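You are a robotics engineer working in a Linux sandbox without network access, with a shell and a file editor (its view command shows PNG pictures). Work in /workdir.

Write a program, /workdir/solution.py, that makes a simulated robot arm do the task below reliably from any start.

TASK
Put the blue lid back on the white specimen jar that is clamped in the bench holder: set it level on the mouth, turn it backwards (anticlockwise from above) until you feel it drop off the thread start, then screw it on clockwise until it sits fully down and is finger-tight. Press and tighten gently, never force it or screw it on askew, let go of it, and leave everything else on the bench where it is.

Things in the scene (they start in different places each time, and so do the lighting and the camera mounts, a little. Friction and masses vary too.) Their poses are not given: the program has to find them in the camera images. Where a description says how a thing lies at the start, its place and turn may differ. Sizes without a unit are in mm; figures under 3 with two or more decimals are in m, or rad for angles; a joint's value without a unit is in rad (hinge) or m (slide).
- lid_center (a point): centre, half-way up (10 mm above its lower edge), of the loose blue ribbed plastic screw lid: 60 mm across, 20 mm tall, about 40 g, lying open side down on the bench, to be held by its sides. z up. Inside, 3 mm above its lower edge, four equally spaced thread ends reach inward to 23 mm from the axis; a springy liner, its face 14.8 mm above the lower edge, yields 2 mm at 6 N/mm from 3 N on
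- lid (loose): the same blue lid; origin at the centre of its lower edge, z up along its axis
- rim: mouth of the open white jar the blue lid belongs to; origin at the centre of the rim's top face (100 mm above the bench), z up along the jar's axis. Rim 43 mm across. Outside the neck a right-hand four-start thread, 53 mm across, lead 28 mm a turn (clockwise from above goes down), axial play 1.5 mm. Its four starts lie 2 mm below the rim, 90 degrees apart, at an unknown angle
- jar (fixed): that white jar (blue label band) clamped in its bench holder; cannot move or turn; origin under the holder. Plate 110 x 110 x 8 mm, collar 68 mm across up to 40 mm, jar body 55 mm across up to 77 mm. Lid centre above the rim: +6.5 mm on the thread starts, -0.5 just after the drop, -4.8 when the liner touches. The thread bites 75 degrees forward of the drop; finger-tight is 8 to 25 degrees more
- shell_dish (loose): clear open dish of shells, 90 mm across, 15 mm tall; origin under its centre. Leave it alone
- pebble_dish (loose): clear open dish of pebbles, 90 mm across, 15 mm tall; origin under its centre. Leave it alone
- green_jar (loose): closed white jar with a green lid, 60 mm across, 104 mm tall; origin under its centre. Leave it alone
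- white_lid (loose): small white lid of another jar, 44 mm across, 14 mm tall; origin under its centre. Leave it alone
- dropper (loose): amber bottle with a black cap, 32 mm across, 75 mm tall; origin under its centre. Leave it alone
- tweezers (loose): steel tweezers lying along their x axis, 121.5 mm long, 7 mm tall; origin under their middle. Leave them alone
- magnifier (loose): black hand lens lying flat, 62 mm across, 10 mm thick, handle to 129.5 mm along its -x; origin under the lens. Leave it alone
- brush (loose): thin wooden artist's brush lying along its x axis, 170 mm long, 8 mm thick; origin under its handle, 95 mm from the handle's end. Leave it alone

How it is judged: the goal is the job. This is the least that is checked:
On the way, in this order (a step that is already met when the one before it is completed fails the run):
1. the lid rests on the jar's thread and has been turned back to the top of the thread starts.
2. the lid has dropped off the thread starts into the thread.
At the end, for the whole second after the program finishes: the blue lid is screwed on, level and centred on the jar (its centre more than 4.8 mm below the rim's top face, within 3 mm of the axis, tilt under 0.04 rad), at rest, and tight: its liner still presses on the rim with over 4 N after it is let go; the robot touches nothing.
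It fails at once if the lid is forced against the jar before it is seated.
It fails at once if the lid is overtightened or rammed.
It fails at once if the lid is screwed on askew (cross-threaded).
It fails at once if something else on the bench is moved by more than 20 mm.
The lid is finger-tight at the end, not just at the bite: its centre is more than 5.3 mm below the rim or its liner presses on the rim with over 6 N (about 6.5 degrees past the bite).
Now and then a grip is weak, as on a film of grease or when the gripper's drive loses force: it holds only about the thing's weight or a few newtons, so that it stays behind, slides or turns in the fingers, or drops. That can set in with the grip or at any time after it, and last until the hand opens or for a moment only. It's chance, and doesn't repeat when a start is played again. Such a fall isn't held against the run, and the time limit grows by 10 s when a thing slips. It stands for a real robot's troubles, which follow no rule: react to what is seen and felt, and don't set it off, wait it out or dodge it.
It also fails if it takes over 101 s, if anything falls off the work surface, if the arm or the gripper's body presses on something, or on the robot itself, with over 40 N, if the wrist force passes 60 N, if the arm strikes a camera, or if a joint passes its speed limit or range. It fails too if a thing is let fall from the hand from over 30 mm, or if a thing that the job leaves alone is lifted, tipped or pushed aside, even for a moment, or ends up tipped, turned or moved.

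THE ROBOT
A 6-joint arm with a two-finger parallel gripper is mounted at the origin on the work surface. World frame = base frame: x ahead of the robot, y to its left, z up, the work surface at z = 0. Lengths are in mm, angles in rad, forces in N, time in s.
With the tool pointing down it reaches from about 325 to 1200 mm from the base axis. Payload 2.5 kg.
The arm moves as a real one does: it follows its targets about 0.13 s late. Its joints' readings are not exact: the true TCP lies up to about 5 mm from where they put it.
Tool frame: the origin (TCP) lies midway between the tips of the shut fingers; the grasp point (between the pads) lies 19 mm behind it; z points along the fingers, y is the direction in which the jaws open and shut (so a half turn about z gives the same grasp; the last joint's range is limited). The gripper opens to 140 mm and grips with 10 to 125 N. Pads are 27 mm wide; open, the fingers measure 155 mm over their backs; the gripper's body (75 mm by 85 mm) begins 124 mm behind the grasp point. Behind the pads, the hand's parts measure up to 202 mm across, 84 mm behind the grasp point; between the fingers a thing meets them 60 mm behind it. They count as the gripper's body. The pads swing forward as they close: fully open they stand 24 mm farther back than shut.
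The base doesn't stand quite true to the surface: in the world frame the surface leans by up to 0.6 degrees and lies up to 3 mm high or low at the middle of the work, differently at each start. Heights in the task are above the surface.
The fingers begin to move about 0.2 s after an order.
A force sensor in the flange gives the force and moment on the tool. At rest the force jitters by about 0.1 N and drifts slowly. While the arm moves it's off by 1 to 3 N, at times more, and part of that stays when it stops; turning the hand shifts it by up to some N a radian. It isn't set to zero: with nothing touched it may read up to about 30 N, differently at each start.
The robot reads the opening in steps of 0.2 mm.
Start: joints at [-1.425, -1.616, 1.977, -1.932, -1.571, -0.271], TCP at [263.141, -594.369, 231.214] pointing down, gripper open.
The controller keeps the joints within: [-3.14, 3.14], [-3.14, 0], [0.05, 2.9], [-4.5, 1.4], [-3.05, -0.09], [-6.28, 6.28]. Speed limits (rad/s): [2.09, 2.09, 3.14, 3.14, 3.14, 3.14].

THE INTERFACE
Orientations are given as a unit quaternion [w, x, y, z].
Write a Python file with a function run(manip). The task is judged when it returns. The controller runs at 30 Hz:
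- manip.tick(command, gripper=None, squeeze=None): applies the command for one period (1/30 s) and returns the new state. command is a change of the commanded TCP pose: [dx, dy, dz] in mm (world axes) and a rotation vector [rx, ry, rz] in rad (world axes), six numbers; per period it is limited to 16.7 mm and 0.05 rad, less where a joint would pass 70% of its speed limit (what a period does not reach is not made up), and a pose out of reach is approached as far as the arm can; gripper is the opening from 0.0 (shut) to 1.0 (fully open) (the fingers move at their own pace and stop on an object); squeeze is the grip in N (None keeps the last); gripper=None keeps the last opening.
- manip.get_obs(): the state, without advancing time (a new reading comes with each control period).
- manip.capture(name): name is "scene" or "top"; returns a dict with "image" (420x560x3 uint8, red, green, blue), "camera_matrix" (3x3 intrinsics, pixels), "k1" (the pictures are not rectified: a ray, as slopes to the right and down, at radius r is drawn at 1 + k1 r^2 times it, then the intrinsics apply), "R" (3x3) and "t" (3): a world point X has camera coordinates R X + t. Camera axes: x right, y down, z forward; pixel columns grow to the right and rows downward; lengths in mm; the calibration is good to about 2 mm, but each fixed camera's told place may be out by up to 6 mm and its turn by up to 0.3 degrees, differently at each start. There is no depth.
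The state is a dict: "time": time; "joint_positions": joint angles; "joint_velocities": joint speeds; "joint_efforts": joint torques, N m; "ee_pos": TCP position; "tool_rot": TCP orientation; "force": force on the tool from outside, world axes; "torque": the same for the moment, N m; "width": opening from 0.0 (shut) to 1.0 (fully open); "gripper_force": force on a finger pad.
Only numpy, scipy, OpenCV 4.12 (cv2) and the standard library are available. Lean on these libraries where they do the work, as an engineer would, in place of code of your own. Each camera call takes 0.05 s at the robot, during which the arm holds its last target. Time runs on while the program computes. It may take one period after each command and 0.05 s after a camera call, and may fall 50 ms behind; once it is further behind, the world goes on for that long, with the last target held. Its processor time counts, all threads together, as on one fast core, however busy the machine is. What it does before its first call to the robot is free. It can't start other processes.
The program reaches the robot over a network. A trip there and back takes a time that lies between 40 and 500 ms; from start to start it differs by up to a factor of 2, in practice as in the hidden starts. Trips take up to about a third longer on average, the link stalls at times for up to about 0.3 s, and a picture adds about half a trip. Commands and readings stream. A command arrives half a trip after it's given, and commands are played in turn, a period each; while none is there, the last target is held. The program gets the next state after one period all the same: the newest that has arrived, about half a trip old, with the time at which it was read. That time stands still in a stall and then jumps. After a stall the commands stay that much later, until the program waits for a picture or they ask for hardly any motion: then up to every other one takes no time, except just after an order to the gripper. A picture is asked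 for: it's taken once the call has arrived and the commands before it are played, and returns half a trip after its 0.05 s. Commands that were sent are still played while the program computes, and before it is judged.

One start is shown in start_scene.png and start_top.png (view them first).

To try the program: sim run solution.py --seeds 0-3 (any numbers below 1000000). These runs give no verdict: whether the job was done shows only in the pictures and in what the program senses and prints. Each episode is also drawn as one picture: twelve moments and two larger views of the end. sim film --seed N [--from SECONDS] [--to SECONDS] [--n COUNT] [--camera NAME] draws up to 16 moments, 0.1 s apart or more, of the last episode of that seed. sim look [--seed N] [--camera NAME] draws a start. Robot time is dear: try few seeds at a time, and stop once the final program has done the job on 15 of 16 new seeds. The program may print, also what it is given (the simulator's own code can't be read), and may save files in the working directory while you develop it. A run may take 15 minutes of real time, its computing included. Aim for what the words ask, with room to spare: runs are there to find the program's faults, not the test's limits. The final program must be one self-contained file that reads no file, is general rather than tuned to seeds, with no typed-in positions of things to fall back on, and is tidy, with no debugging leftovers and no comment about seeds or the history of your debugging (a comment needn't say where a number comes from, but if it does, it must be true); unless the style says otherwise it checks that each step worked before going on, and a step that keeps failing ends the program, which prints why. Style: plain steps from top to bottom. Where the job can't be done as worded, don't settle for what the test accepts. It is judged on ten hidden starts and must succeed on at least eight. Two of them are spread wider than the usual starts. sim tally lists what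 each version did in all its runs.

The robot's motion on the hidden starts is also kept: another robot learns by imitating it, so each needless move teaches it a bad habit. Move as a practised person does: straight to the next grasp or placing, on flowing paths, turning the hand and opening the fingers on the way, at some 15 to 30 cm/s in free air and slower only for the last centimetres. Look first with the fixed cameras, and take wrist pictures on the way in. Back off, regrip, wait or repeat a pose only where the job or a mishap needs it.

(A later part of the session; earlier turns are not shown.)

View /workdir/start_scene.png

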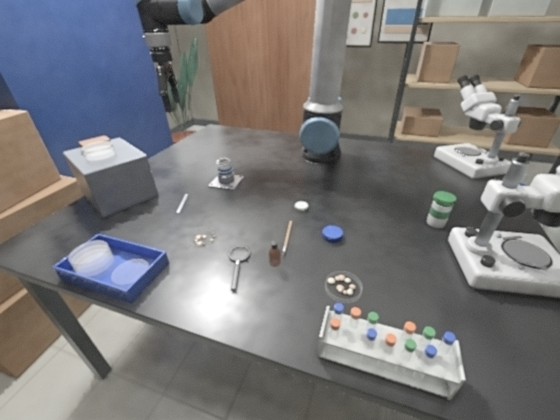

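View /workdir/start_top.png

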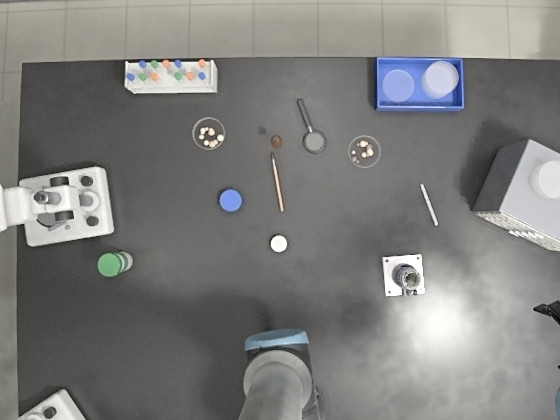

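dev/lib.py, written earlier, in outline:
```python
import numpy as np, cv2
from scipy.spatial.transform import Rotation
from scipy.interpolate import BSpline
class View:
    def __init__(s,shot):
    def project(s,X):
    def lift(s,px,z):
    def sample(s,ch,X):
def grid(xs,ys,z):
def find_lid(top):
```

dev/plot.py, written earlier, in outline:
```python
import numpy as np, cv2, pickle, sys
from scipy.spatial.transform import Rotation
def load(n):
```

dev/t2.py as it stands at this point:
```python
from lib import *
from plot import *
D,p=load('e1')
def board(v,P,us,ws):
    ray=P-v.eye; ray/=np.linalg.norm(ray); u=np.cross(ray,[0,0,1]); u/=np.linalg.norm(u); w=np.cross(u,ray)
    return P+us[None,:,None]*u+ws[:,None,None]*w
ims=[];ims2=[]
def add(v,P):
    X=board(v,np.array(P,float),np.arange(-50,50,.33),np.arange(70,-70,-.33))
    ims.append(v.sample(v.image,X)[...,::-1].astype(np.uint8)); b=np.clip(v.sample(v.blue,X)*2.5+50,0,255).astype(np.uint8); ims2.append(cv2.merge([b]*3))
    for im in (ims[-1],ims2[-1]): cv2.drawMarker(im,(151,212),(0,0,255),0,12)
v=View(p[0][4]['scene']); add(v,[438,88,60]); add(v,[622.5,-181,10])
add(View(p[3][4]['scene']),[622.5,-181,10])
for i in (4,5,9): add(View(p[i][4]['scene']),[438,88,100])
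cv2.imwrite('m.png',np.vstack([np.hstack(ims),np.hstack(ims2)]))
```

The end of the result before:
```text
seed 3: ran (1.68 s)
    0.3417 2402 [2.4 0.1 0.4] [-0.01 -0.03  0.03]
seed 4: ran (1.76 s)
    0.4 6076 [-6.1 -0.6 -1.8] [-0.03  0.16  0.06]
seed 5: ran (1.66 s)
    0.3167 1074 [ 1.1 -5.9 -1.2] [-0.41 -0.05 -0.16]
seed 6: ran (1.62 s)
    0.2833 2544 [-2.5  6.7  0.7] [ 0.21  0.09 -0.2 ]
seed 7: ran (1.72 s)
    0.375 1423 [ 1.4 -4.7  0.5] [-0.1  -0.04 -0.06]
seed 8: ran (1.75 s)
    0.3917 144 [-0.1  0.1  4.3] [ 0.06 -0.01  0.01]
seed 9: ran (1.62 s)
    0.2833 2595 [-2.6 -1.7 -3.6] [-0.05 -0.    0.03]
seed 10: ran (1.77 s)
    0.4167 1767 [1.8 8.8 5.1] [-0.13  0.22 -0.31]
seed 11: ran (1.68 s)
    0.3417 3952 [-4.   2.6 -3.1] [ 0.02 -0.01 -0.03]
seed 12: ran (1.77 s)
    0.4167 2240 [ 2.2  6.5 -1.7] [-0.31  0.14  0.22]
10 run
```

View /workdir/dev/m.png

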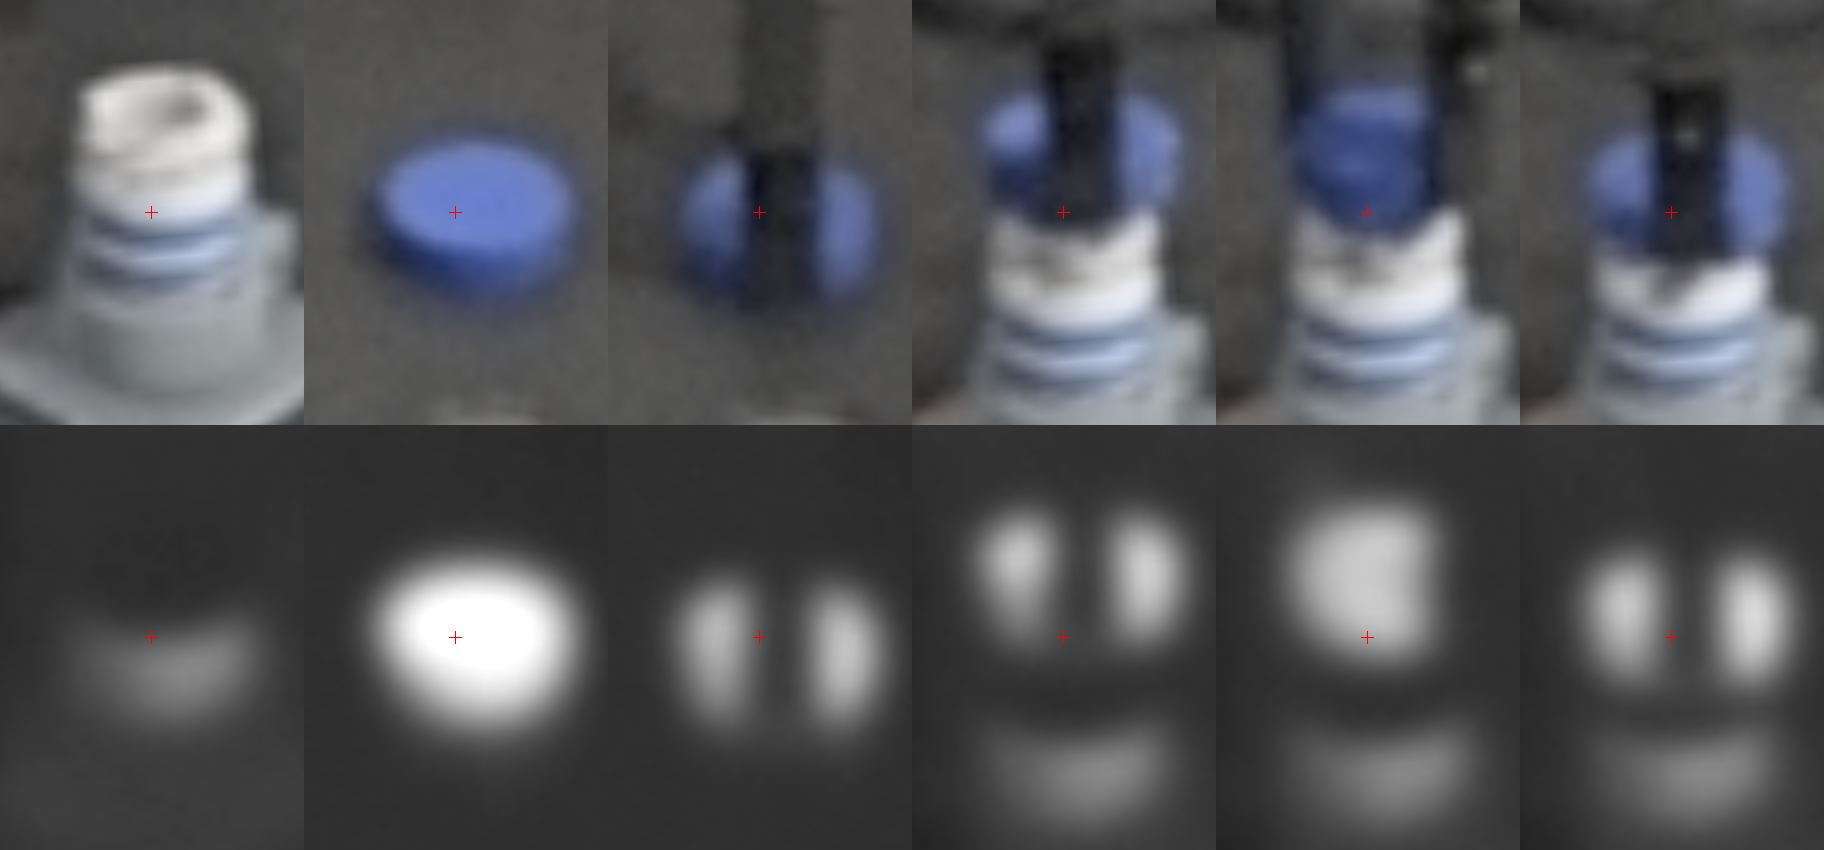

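```bash
cd /workdir/dev; i=1; for n in 698 203 2402 6076 1074 2544 1423 144 2595 1767 3952 2240; do mv cap_$n.pkl seed_$i.pkl; i=$((i+1)); done; cat > t2.py <<'E'
from lib import *
from plot import *
def board(v,P,us,ws):
    ray=P-v.eye; ray/=np.linalg.norm(ray); u=np.cross(ray,[0,0,1]); u/=np.linalg.norm(u); w=np.cross(u,ray)
    return P+us[None,:,None]*u+ws[:,None,None]*w
ims=[];ims2=[]
def add(v,P):
    X=board(v,np.array(P,float),np.arange(-50,50,.33),np.arange(70,-70,-.33))
    ims.append(v.sample(v.image,X)[...,::-1].astype(np.uint8)); b=np.clip(v.sample(v.blue,X)*2.5+50,0,255).astype(np.uint8); ims2.append(cv2.merge([b]*3))
    for im in (ims[-1],ims2[-1]): cv2.drawMarker(im,(151,212),(0,0,255),0,12)
for s in range(1,13):
    d=pickle.load(open(f'seed_{s}.pkl','rb')); top=View(d['top']); jar=[p for s,p in find_jar(top) if abs(p[1])<420][0]
    add(View(d['scene']),[*jar,60])
cv2.imwrite('m.png',np.vstack([np.hstack(ims[:6]),np.hstack(ims2[:6]),np.hstack(ims[6:]),np.hstack(ims2[6:])]))
E
python3 t2.py
```

View /workdir/dev/m.png

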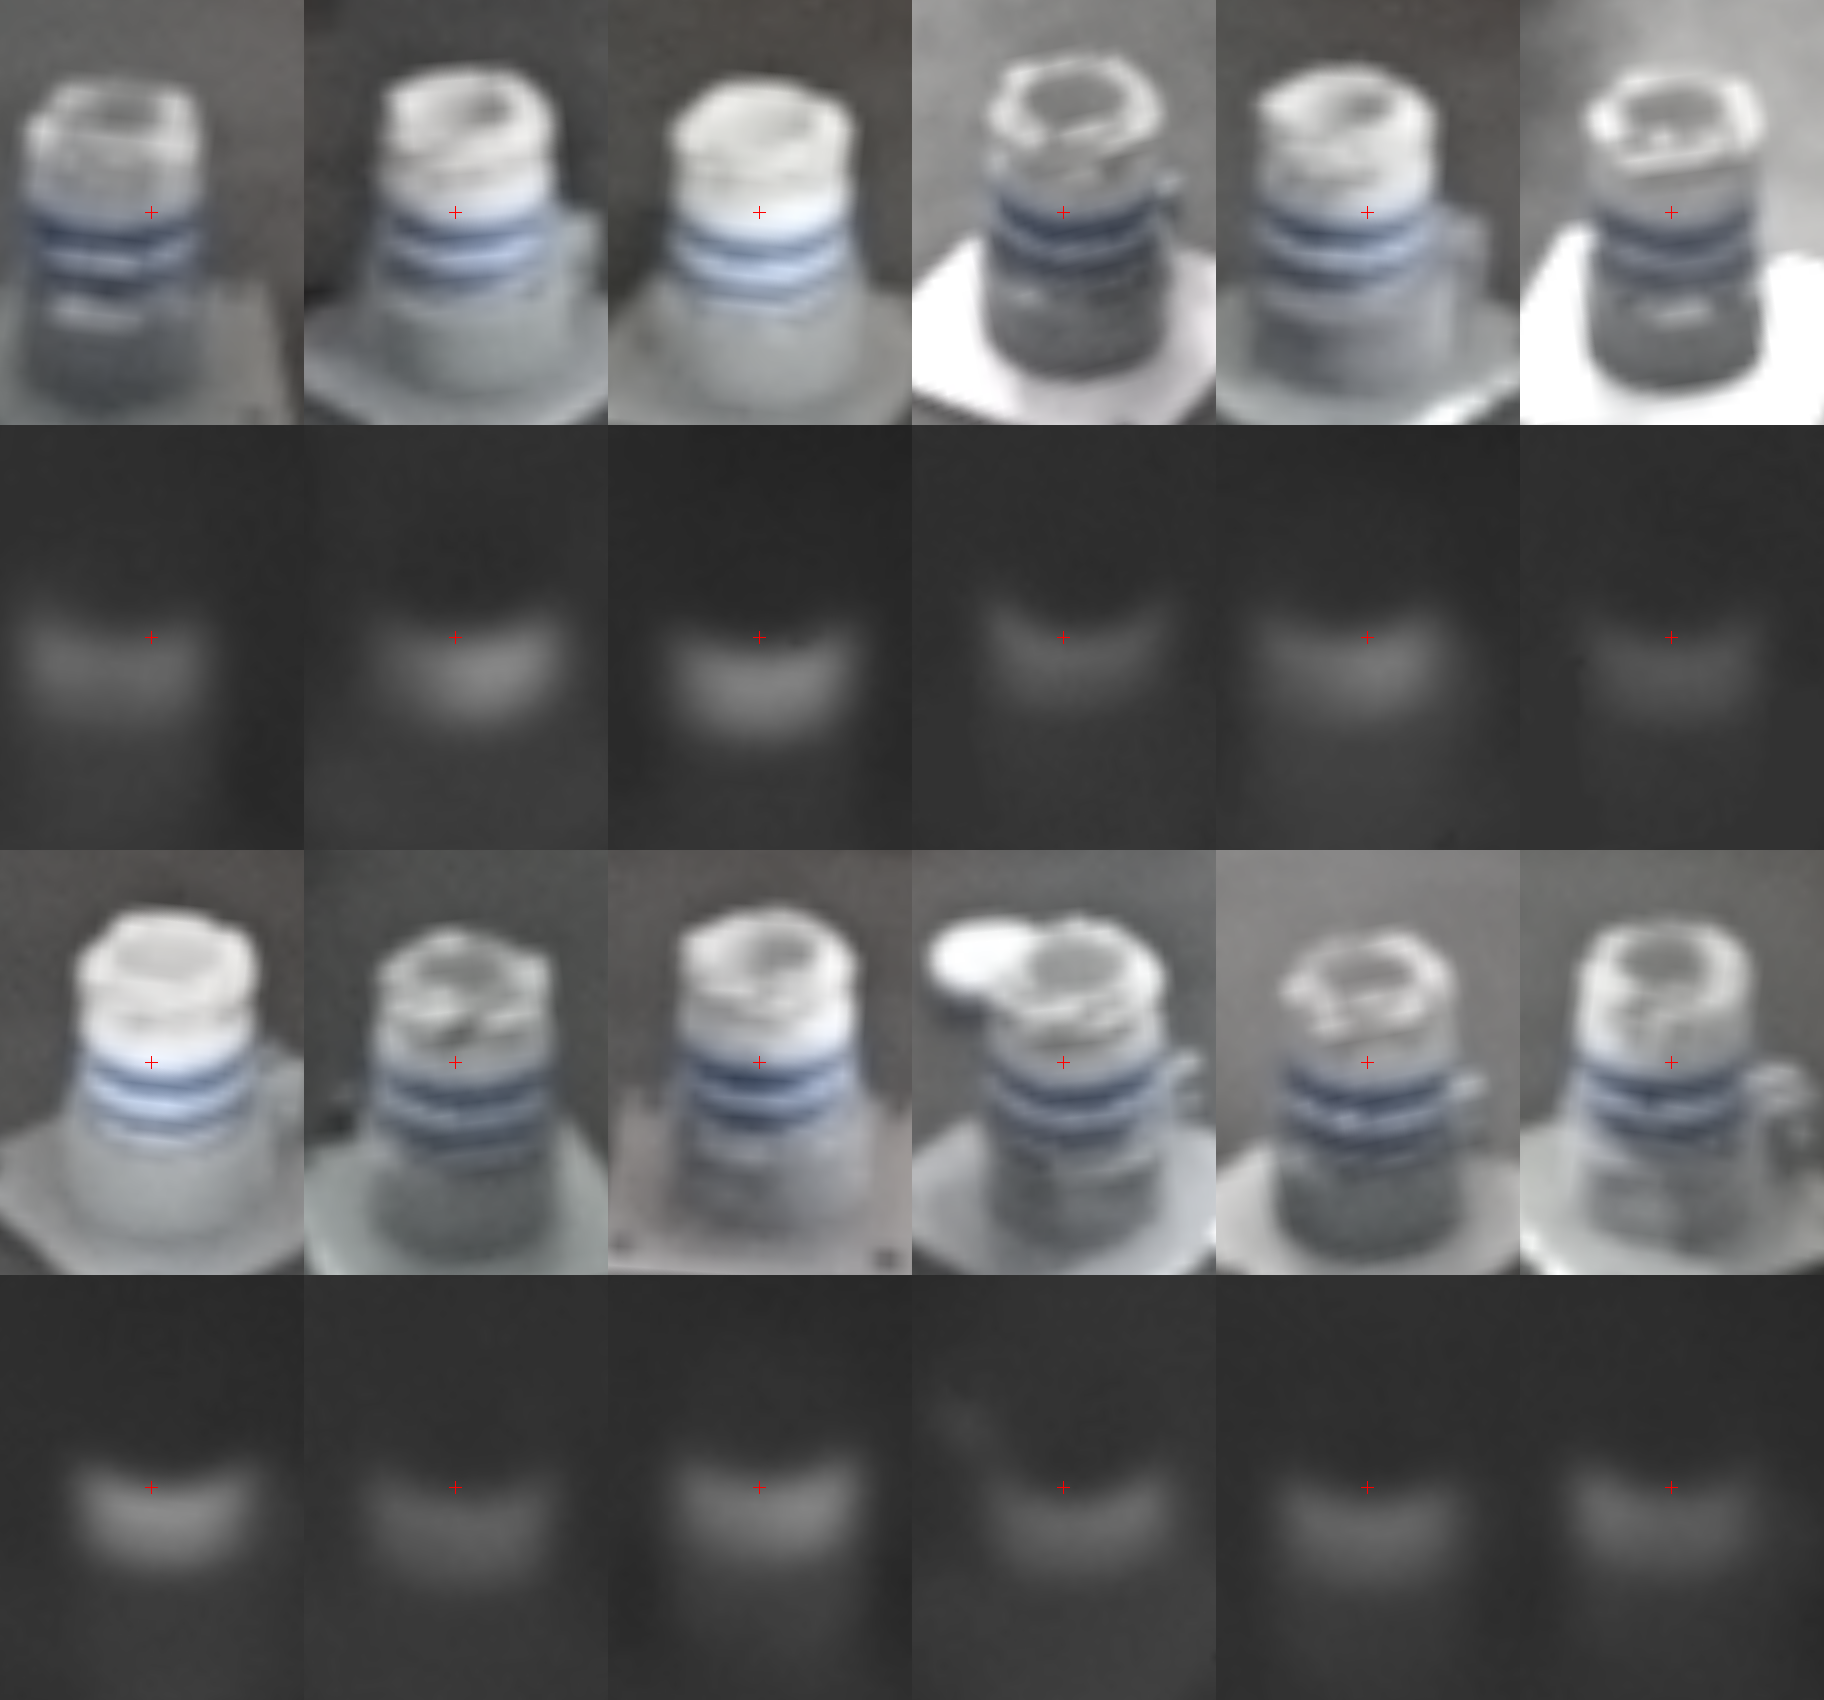

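```bash
cd /workdir/dev; cat > fit.py <<'E'
from lib import *
from scipy.optimize import least_squares
def cover(d): return np.clip(.5-d/2.,0,1)
class Patch:
    """Pixels round a point, sampled twice as finely, with their rays."""
    def __init__(s,v,P,radius):
        s.v=v; P=np.asarray(P,float); s.P=P
        c=np.round(v.project(P)); n=int(radius*v.K[0,0]/np.linalg.norm(P-v.eye))+1
        a=np.arange(-n,n+1); s.n=len(a)
        s.crop=lambda ch:cv2.getRectSubPix(ch,(s.n,s.n),tuple(c))
        f=(np.arange(2*s.n)-.5)/2-n; U,V=np.meshgrid(f,f); s.U=(U/n).astype(np.float32); s.V=(V/n).astype(np.float32)
        s.foot=v.lift(np.dstack([U,V])+c,0)[...,:2]; s.slope=(v.eye[:2]-s.foot)/v.eye[2]; s.s2=(s.slope**2).sum(-1)+1e-9
        s.keep=(np.hypot(*np.meshgrid(a,a))<=n+.5).ravel()
    def cyl(s,c,r,z0,z1):
        d=s.foot-c; z=np.clip(-(d*s.slope).sum(-1)/s.s2,z0,z1)
        d=d+s.slope*z[...,None]; return cover(np.hypot(d[...,0],d[...,1])-r)
    def square(s,c,yaw,h,z):
        d=(s.foot+s.slope*z-c)@np.array([[np.cos(yaw),-np.sin(yaw)],[np.sin(yaw),np.cos(yaw)]])
        return cover(np.abs(d).max(-1)-h)
    def post(s,c,hw):
        d=s.foot-c; return cover(np.abs(d[...,0]*s.slope[...,1]-d[...,1]*s.slope[...,0])/np.sqrt(s.s2)-hw)
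    def resid(s,layers,chans,show=False):
        free=np.ones_like(s.U); B=[]
        for m in layers[::-1]+[1]:
            vis=(free*m).astype(np.float32); free=free-vis; B+=[vis,vis*s.U,vis*s.V]
        B=cv2.resize(np.dstack(B),(s.n,s.n),interpolation=cv2.INTER_AREA); out=[]; ims=[]
        for ch,sig,wt in chans:
            A=cv2.GaussianBlur(B,(0,0),sig).reshape(s.n**2,-1)[s.keep].astype(float); y=s.crop(ch).ravel()[s.keep]
            x=np.linalg.solve(A.T@A+1e-3*np.eye(A.shape[1]),A.T@y); out.append(wt*(A@x-y))
            if show:
                for q in (y,A@x):
                    im=np.zeros(s.n**2); im[s.keep]=q*(1 if sig<.9 else 2)+(0 if sig<.9 else 50); ims.append(cv2.resize(np.clip(im,0,255).reshape(s.n,s.n).astype(np.uint8),(150,150),interpolation=cv2.INTER_NEAREST))
        return ims if show else np.concatenate(out)
    def fit(s,model,x0,chans,scale=10):
        x0=np.array(x0,float); f=lambda d:s.resid(model(x0+d),chans)
        def J(d):
            r=f(d); return np.stack([(f(d+.2*e)-r)/.2 for e in np.eye(len(d))],1)
        r=least_squares(f,np.zeros(len(x0)),J,x_scale=3,loss='soft_l1',f_scale=scale,ftol=1e-4,max_nfev=25)
        s.last=s.resid(model(x0+r.x),chans,True)
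        return x0+r.x,np.sqrt(np.mean(r.fun**2))
E
cat > t3.py <<'E'
from fit import *
import pickle,time
rows=[]
for s in range(1,13):
    d=pickle.load(open(f'seed_{s}.pkl','rb')); top=View(d['top']); sc=View(d['scene']); jar0=[p for s,p in find_jar(top) if abs(p[1])<420][0]; lid0=find_lid(top)[1]
    t=time.time(); ims=[]
    p=Patch(top,[*jar0,20],85)
    M=lambda x:[p.square(x[:2],x[2]/55,55,8),p.cyl(x[:2],34,8,40),p.cyl(x[:2],27.5,40,66),p.cyl(x[:2],27,70,96),p.cyl(x[:2],17,100,100)]
    ch=[(top.grey,.5,1)]
    y=min(np.arange(0,86,10),key=lambda y:(p.resid(M(np.r_[jar0,y]),ch)**2).sum())
    jar,r1=p.fit(M,[*jar0,y],ch); jar=jar[:2]; ims+=p.last
    L=lambda x:[p.cyl(x[:2],30,0,20),p.cyl(x[:2],30,20,20)]
    p=Patch(top,[*lid0,10],45); lid,r2=p.fit(L,lid0,[(top.blue,1.2,1),(top.grey,.5,.3)]); ims+=p.last[:2]
    p=Patch(sc,[*lid,10],48); lids,r3=p.fit(L,lid,[(sc.blue,1.2,1)]); lids2,_=p.fit(L,lid,[(sc.blue,1.2,1),(sc.grey,.5,.5)]); ims+=p.last
    p=Patch(sc,[*(jar+lids-lid),70],55)
    J=lambda x:[p.cyl(x[:2],34,8,40),p.cyl(x[:2],27.5,40,x[3]),p.cyl(x[:2],27.5,x[3],x[4]),p.cyl(x[:2],27.5,x[4],x[5]),p.cyl(x[:2],27.5,x[5],77),p.cyl(x[:2],26,77,96),p.cyl(x[:2],26,94,97),p.cyl(x[:2],17,100,100)]
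    jars,r4=p.fit(J,[*(jar+lids-lid),44,51,59,66],[(sc.blue,1.2,2),(sc.grey,.5,1)]); ims+=p.last
    print(s,(jar-jar0).round(1),(lid-lid0).round(1),'lid s-t',(lids-lid).round(1),(lids2-lids).round(1),'jar s-t',(jars[:2]-jar).round(1),jars[3:].round(1),np.round([r1,r2,r3,r4],1),round(time.time()-t,2))
    rows.append(np.hstack(ims))
cv2.imwrite('m.png',np.vstack(rows))
E
OMP_NUM_THREADS=1 python3 t3.py
```

View /workdir/dev/m.png

```text
1 [-0.4 -1.2] [0.4 0.4] lid s-t [ 8.7 -8.7] [ 3.1 -1.1] jar s-t [10.8 -7. ] [52.6 60.3 68.9] [21.9  3.7  3.1  7.4] 0.86
2 [ 1.4 -0.7] [-0.   0.1] lid s-t [-1.3  6.7] [1.2 0.5] jar s-t [-3.9  4.4] [53.8 61.6 70.6] [24.8  3.6  3.9 10.4] 0.95
3 [ 0.3 -4. ] [-0.2 -0.1] lid s-t [6.6 5.3] [ 0.8 -0.1] jar s-t [3.5 7.3] [52.6 60.3 70.2] [22.8  3.3  3.9  8.3] 1.02
4 [0.6 3.1] [0.6 1. ] lid s-t [-12.8  -8.1] [4.9 2. ] jar s-t [-8.7  0.6] [54.4 61.7 71.3] [22.8  4.   2.1 13. ] 1.16
5 [-1.2 -2.7] [0. 0.] lid s-t [-6.2 -1.4] [ 1.6 -0.7] jar s-t [ 0.4 -5.4] [52.1 60.  68.9] [24.5  4.7  4.2  9.1] 0.73
6 [-0.1 -0.2] [ 0. -0.] lid s-t [-2.  -0.8] [2.9 1.1] jar s-t [-0.2 -0.2] [47.6 62.1 72.3] [23.   3.   2.6 16.3] 0.82
7 [-2.1 -0.5] [-0.4  0.3] lid s-t [-8.6  5.5] [-0.1  0.1] jar s-t [-7.2  1.6] [52.  60.1 69.1] [25.5  3.3  4.5 10.2] 0.93
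8 [-1.1  0.2] [0.2 0.4] lid s-t [2.2 1.5] [4.2 2.3] jar s-t [4.  2.5] [52.  59.3 68.2] [22.1  2.5  1.9  9.2] 0.76
9 [ 0.3 -1.7] [0.1 0.2] lid s-t [-11.9  -1.3] [1.8 0.4] jar s-t [-8.3  0.6] [55.1 61.  70.4] [24.4  3.8  3.5  8.2] 0.74
10 [ 1.5 -0.2] [ 0.1 -0.3] lid s-t [-2.6  2.1] [1.4 0.8] jar s-t [-3.3  3.1] [53.1 59.9 69.5] [22.5  3.4  3.7 21.3] 0.78
11 [-1.3  1.6] [-0.4 -0.1] lid s-t [ 1.9 -4.2] [5.1 2.3] jar s-t [ 8.7 -1. ] [53.7 61.6 70. ] [23.4  3.5  2.8  7.8] 0.7
12 [-0.5 -1.2] [1.4 0.8] lid s-t [ 6.5 -2.5] [ 0.4 -0. ] jar s-t [4.8 0.5] [48.6 60.4 64.2] [27.7  3.   3.7 11.8] 0.84
```

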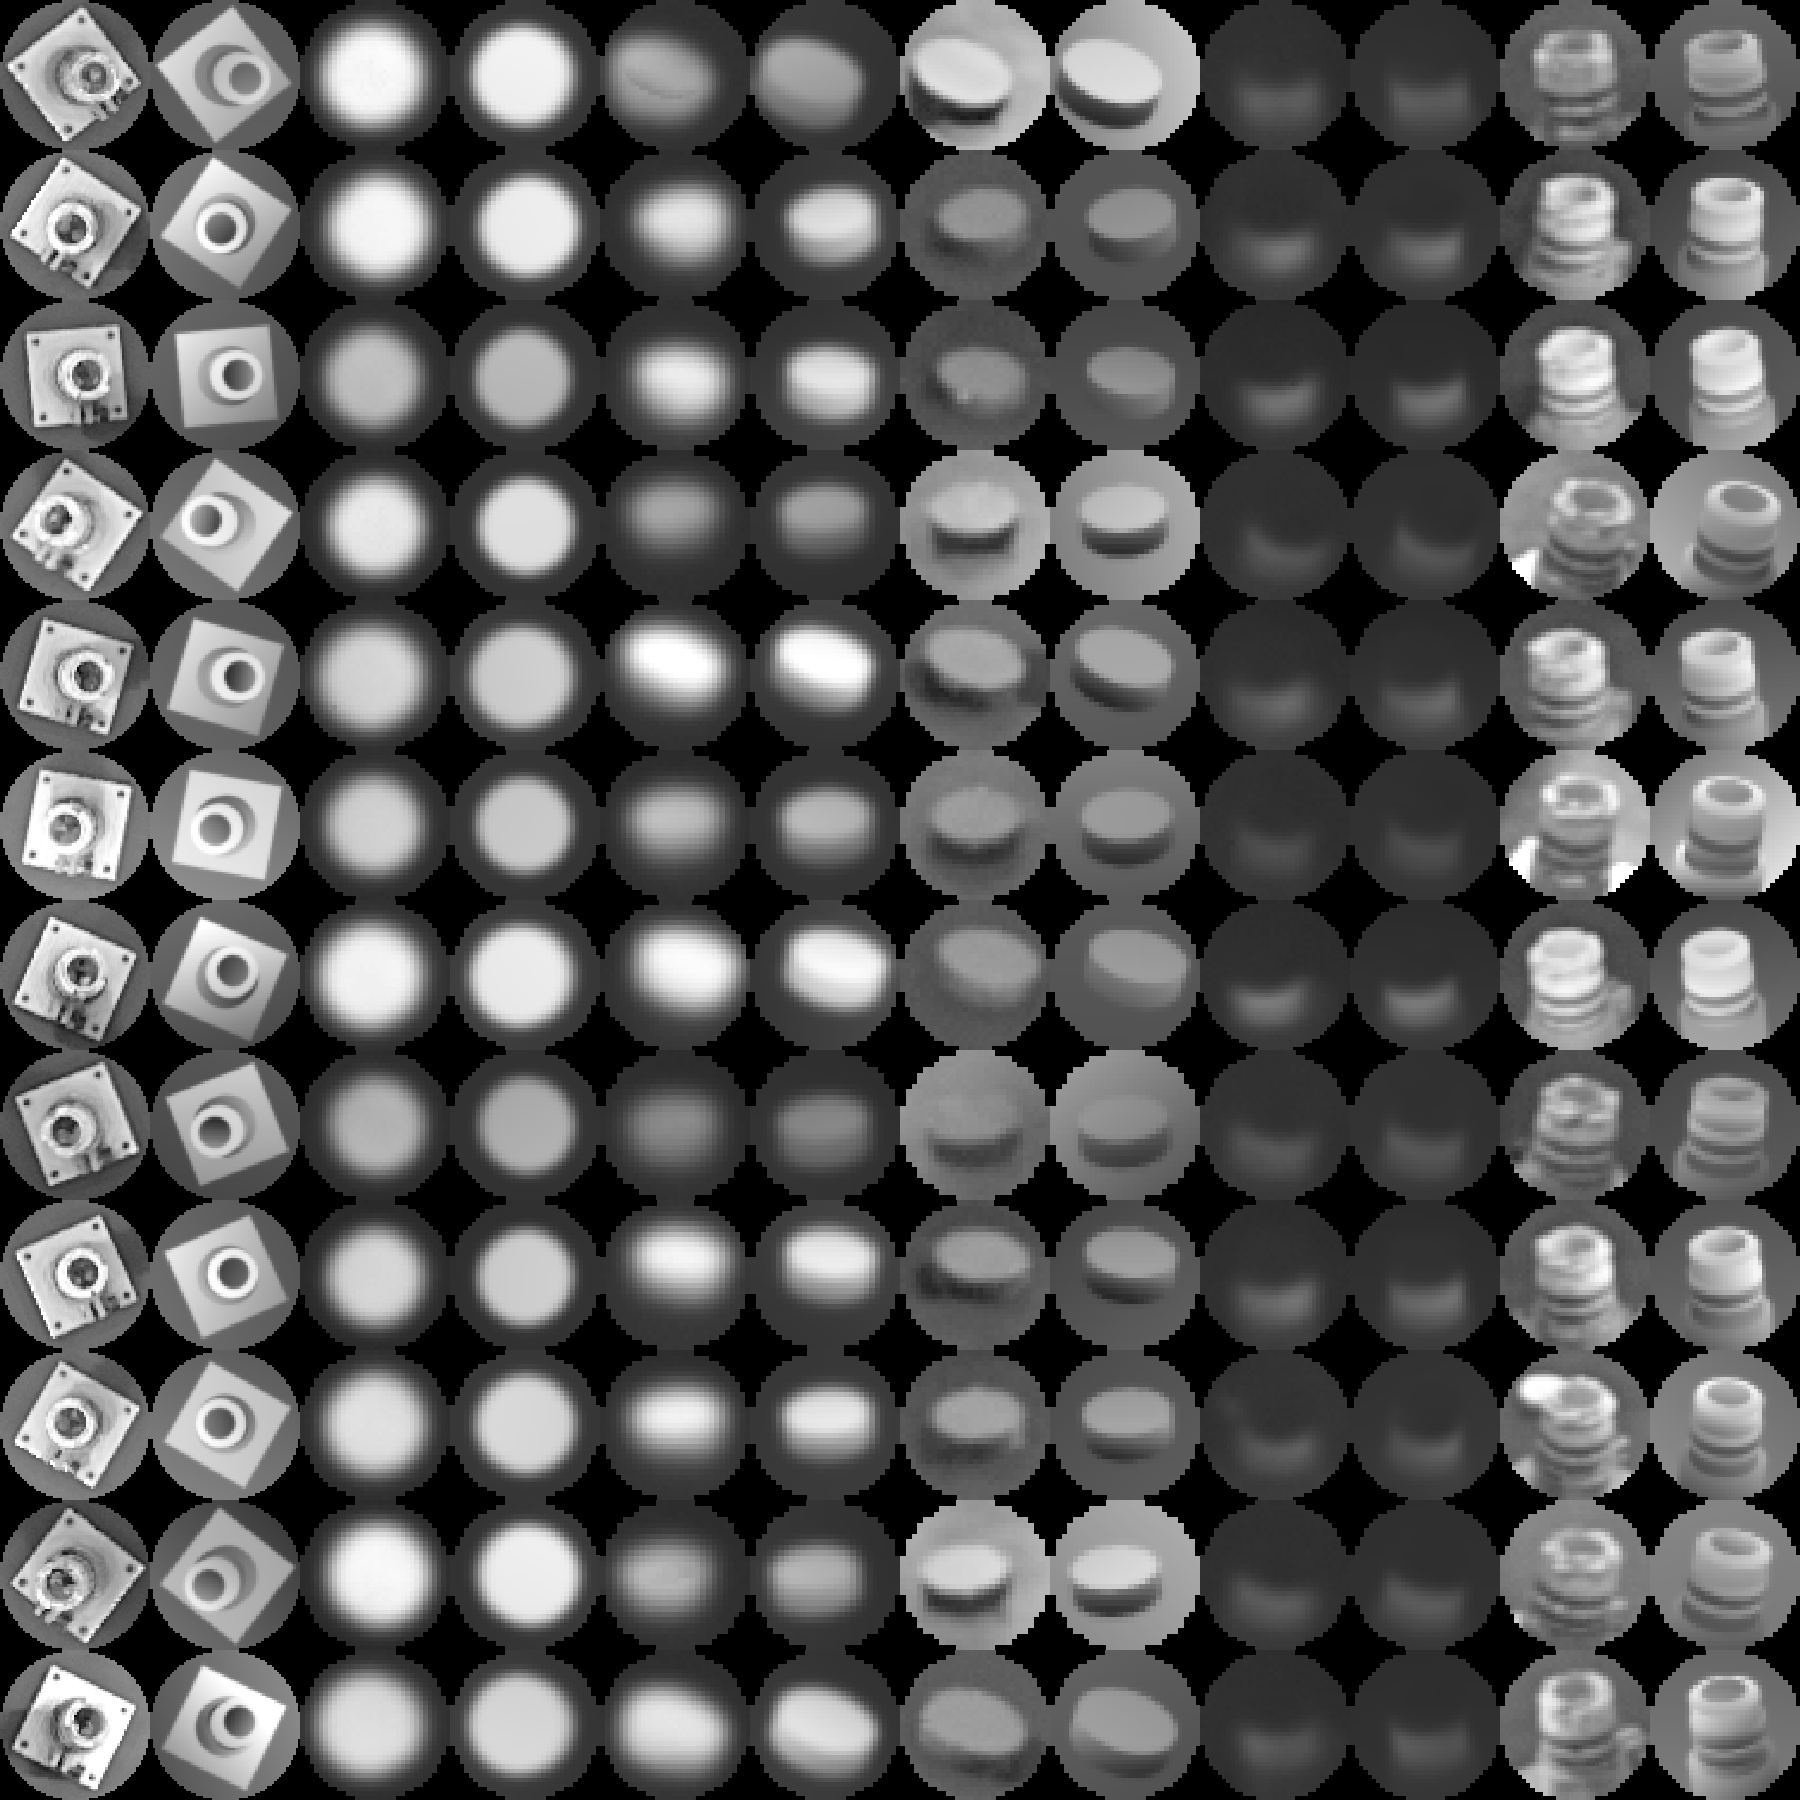

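```bash
cd /workdir/dev; cat > t4.py <<'E'
from fit import *
from plot import load
import pickle,time
S=[pickle.load(open(f'seed_{s}.pkl','rb')) for s in range(1,13)]
for sig,r in ((1.2,30),(1.5,30),(1.7,30),(1.5,29),(1.5,31)):
  out=[]
  for d in S:
    top=View(d['top']); sc=View(d['scene']); lid=find_lid(top)[1]
    L=lambda x:[p.cyl(x[:2],r,0,20),p.cyl(x[:2],r,20,20)]
    p=Patch(sc,[*lid,10],48); a,r3=p.fit(L,lid,[(sc.blue,sig,1)]); p=Patch(sc,[*a,10],48);a,r3=p.fit(L,a,[(sc.blue,sig,1)]); b,r4=p.fit(L,a,[(sc.grey,.6,1)])
    v=sc.eye[:2]-lid; v/=np.linalg.norm(v); out.append([r3,r4,(b-a)@v,(b-a)@[-v[1],v[0]]])
  out=np.array(out); print(sig,r,out.mean(0).round(2),out[:,2].round(1),out[:,3].round(1))
D,P=load('e1'); rows=[]
for wg in (0,.25,.5):
 ims=[]
 for tag,pp,yaw,o,d in P[:1]+P[3:]:
    sc=View(d['scene']); z=pp[2]-3; xy=pp[:2]
    if tag=='start': z=0; xy=P[3][1][:2]
    X=np.array([np.cos(yaw),np.sin(yaw)]); Y=np.array([-X[1],X[0]]); v=sc.eye[:2]-xy; v/=np.linalg.norm(v); Y=Y*np.sign(Y@v); u=np.array([-v[1],v[0]])
    p=Patch(sc,[*(xy+6*u),z+14],42)
    hw=13.5*abs(Y@v)+3.75*abs(X@v)
    M=lambda x:[p.cyl(x[:2],30,z,z+20),p.cyl(x[:2],30,z+20,z+20)]+([p.post(x[:2]-x[2]*X+33*Y,hw)] if tag!='start' else [])
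    t=time.time(); x,r=p.fit(M,[*(xy+6*u),0],[(sc.blue,1.5,1),(sc.grey,.6,wg)],4)
    print(wg,tag,'depth %.1f lat %.1f e %.1f'%((x[:2]-xy)@v,(x[:2]-xy)@u,x[2]),round(r,1),round(time.time()-t,2)); ims.append(np.vstack(p.last))
 rows.append(np.hstack(ims))
cv2.imwrite('m.png',np.vstack(rows[:2]))
E
OMP_NUM_THREADS=1 python3 t4.py
```

View /workdir/dev/m.png

```text
1.2 30 [ 3.42  7.39  3.88 -0.35] [ 3.8  2.3  2.4  6.4  3.8  4.7 -0.7  6.2  4.5  3.7  8.7  0.7] [-0.3 -0.9 -0.8 -0.2 -1.3 -0.4 -0.5  0.6 -0.  -0.2 -0.2  0. ]
1.5 30 [ 2.3   7.38  3.69 -0.31] [3.6 1.8 2.3 6.3 3.5 4.2 0.3 5.9 4.  3.3 8.5 0.5] [-0.2 -0.7 -0.7 -0.2 -1.3 -0.3 -0.3  0.6  0.1 -0.1 -0.3 -0. ]
1.7 30 [ 1.7   7.4   3.34 -0.3 ] [3.5 1.4 2.3 5.9 3.2 3.8 0.1 5.7 3.5 2.8 7.5 0.4] [-0.2 -0.6 -0.7 -0.3 -1.3 -0.3 -0.3  0.5  0.  -0.1 -0.2 -0. ]
1.5 29 [ 2.75  7.84  4.06 -0.33] [ 5.2  1.9  0.9  7.8  4.5  5.7 -1.4  6.   3.4  3.9 10.1  0.6] [ 0.2 -1.5 -0.4 -0.2 -1.2 -0.3 -0.2  0.1  0.1 -0.5 -0.2  0.2]
1.5 31 [ 2.23  7.35  2.95 -0.34] [2.3 1.5 2.6 3.7 2.6 2.4 1.4 4.8 4.  3.  6.5 0.5] [-0.7 -0.3 -0.4 -0.5 -1.1 -0.3 -0.3  0.3  0.2 -0.1 -0.4 -0.3]
0 start depth 2.0 lat 6.6 e 0.0 1.8 0.05
0 held depth 6.8 lat 6.8 e -0.5 1.9 0.1
0 over0 depth 4.1 lat 6.8 e -2.2 2.2 0.06
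0 over45 depth 6.7 lat 7.1 e -0.1 1.5 0.06
0 over90 depth 6.7 lat 6.3 e 20.1 1.6 0.07
0 over135 depth 6.5 lat 5.9 e 2.8 2.1 0.05
0 over180 depth 4.4 lat 7.8 e 3.3 2.2 0.03
0 on depth 4.2 lat 6.2 e -1.5 2.1 0.06
0.25 start depth 2.7 lat 6.3 e 0.0 2.0 0.04
0.25 held depth 8.9 lat 6.4 e 0.4 2.3 0.08
0.25 over0 depth 6.4 lat 5.0 e 1.6 4.9 0.06
0.25 over45 depth 6.8 lat 7.0 e 0.1 4.1 0.09
0.25 over90 depth 6.9 lat 6.2 e 22.1 3.6 0.05
0.25 over135 depth 6.6 lat 5.7 e 2.7 4.5 0.04
0.25 over180 depth 5.1 lat 7.2 e 2.2 4.6 0.03
0.25 on depth 6.1 lat 4.7 e 1.5 5.6 0.04
0.5 start depth 3.5 lat 6.2 e 0.0 2.5 0.02
0.5 held depth 10.3 lat 5.8 e 1.2 3.2 0.05
0.5 over0 depth 6.7 lat 4.9 e 2.0 8.9 0.03
0.5 over45 depth 7.2 lat 6.9 e 0.1 7.8 0.05
0.5 over90 depth 7.6 lat 5.6 e 9.5 6.7 0.06
0.5 over135 depth 7.2 lat 5.3 e 2.5 8.1 0.04
0.5 over180 depth 6.3 lat 6.7 e 1.2 8.5 0.04
0.5 on depth 6.5 lat 4.5 e 2.2 10.5 0.04
```

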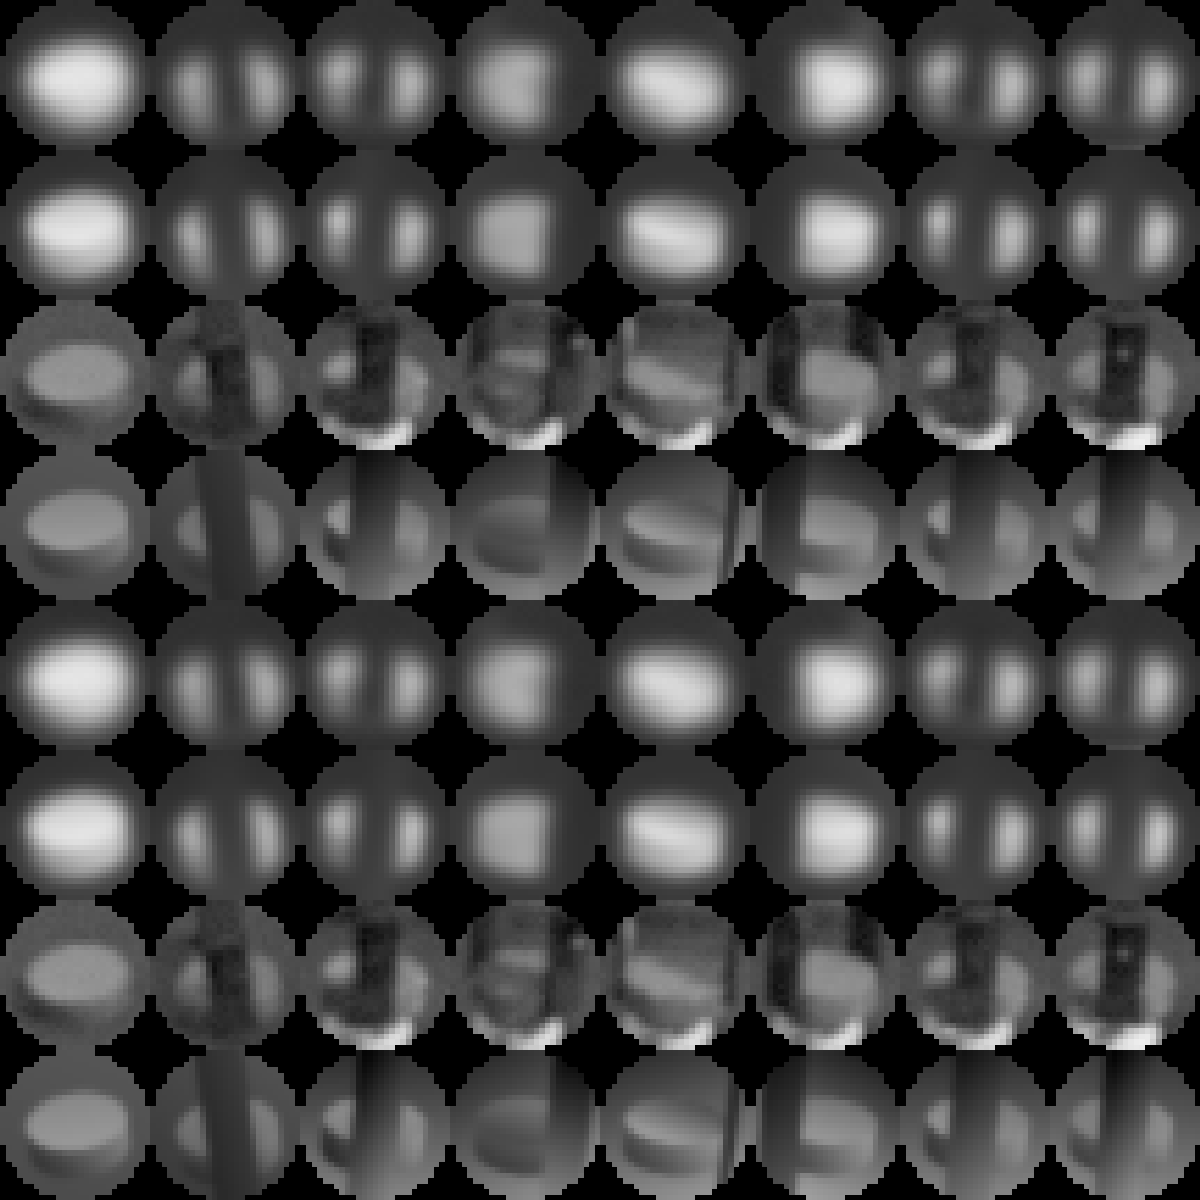

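```bash
cd /workdir/dev; sed -i 's/B+=\[vis,vis\*s.U,vis\*s.V\]/B+=[vis,vis*s.U*g,vis*s.V*g]/; s/for m in layers\[::-1\]+\[1\]:/for m in layers[::-1]+[1]:\n            m,g=m if isinstance(m,tuple) else (m,1)/' fit.py; cat > t5.py <<'E'
from fit import *
from plot import load
D,P=load('e1')
for sig,hw0,wg,g in ((1.5,13.5,0,0),(1.9,13.5,0,0),(1.9,11,0,0),(2.2,11,0,0),(1.9,12,0.15,0),(1.9,12,.3,0),(1.9,12,0,1)):
 out=[]
 for tag,pp,yaw,o,d in P[:1]+P[3:]:
    sc=View(d['scene']); z=pp[2]-3; xy=pp[:2]
    if tag=='start': z=0; xy=P[3][1][:2]
    X=np.array([np.cos(yaw),np.sin(yaw)]); Y=np.array([-X[1],X[0]]); v=sc.eye[:2]-xy; v/=np.linalg.norm(v); Y=Y*np.sign(Y@v); u=np.array([-v[1],v[0]])
    p=Patch(sc,[*(xy+6*u),z+14],44)
    hw=hw0*abs(Y@v)+3.75*abs(X@v)
    M=lambda x:[p.cyl(x[:2],30,z,z+20),p.cyl(x[:2],30,z+20,z+20)]+([(p.post(x[:2]-x[2]*X+33*Y,hw),g)] if tag!='start' else [])
    x,r=p.fit(M,[*(xy+6*u),0],[(sc.blue,sig,1)]+([(sc.grey,.6,wg)] if wg else []),4)
    out.append([(x[:2]-xy)@v,(x[:2]-xy)@u,x[2],r])
 print(sig,hw0,wg,g); print(np.array(out).T.round(1))
E
OMP_NUM_THREADS=1 python3 t5.py
```

```text
1.5 13.5 0 0
[[ 2.   6.2  4.   6.6  6.7  6.5  4.   3.8]
 [ 6.6  7.   6.7  7.3  6.4  5.8  8.   6.2]
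 [ 0.  -0.6 -1.8  0.5 26.1  3.2  3.3 -1.6]
 [ 2.5  3.   3.3  2.2  2.3  3.1  3.3  3.4]]
1.9 13.5 0 0
[[ 3.   9.3  4.3  6.9  7.1  6.5  4.6  3.8]
 [ 6.5  5.8  6.2  7.1  5.8  5.9  7.6  5.6]
 [ 0.   1.3 -0.8  0.3 -0.6  3.2  2.4 -0.5]
 [ 1.5  1.9  2.   1.3  1.3  2.2  2.1  2.3]]
1.9 11 0 0
[[ 3.  11.7  8.6  7.   7.1  6.5  8.1  8.4]
 [ 6.5  6.2  5.7  7.   5.8  5.9  6.3  5.4]
 [ 0.   0.8  0.1 -2.2 -0.6  0.6  0.5  0.1]
 [ 1.5  1.4  1.3  1.3  1.3  2.2  1.6  1.8]]
2.2 11 0 0
[[   3.9   12.6   11.1    8.7    9.8    6.    11.2   11. ]
 [   6.6    5.9    5.3    7.2    5.1    6.4    5.9    5.1]
 [   0.     1.2    0.7   -3.  -166.9    1.2   -0.3    0.5]
 [   1.4    1.5    1.4    1.1    1.1    2.1    1.7    2.1]]
1.9 12 0.15 0
[[ 3.4 10.5  7.4  7.2  7.4  6.5  7.9  7.3]
 [ 6.5  5.9  5.7  7.2  5.6  5.9  6.4  5.3]
 [ 0.   1.  -0.  -1.1 -5.1  1.7  0.8  0. ]
 [ 1.2  1.2  3.2  3.   2.2  3.   3.1  3.8]]
1.9 12 0.3 0
[[ 3.6 10.7  7.5  7.4  9.8  9.7  7.9  7.2]
 [ 6.4  6.1  5.6  7.2  5.8  5.5  6.4  5.2]
 [ 0.   0.7 -0.1 -1.   6.2  1.2  0.9  0.1]
 [ 1.4  1.9  6.1  5.8  4.   5.3  5.8  7.2]]
1.9 12 0 1
[[ 3.  10.8  7.5  7.1  7.1  6.4  8.8  7.9]
 [ 6.5  6.   5.7  7.1  5.7  5.9  6.2  5.2]
 [ 0.   1.   0.  -1.4 -2.   1.5  0.4  0.3]
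 [ 1.5  1.1  1.2  1.3  1.3  2.2  1.3  1.3]]
```

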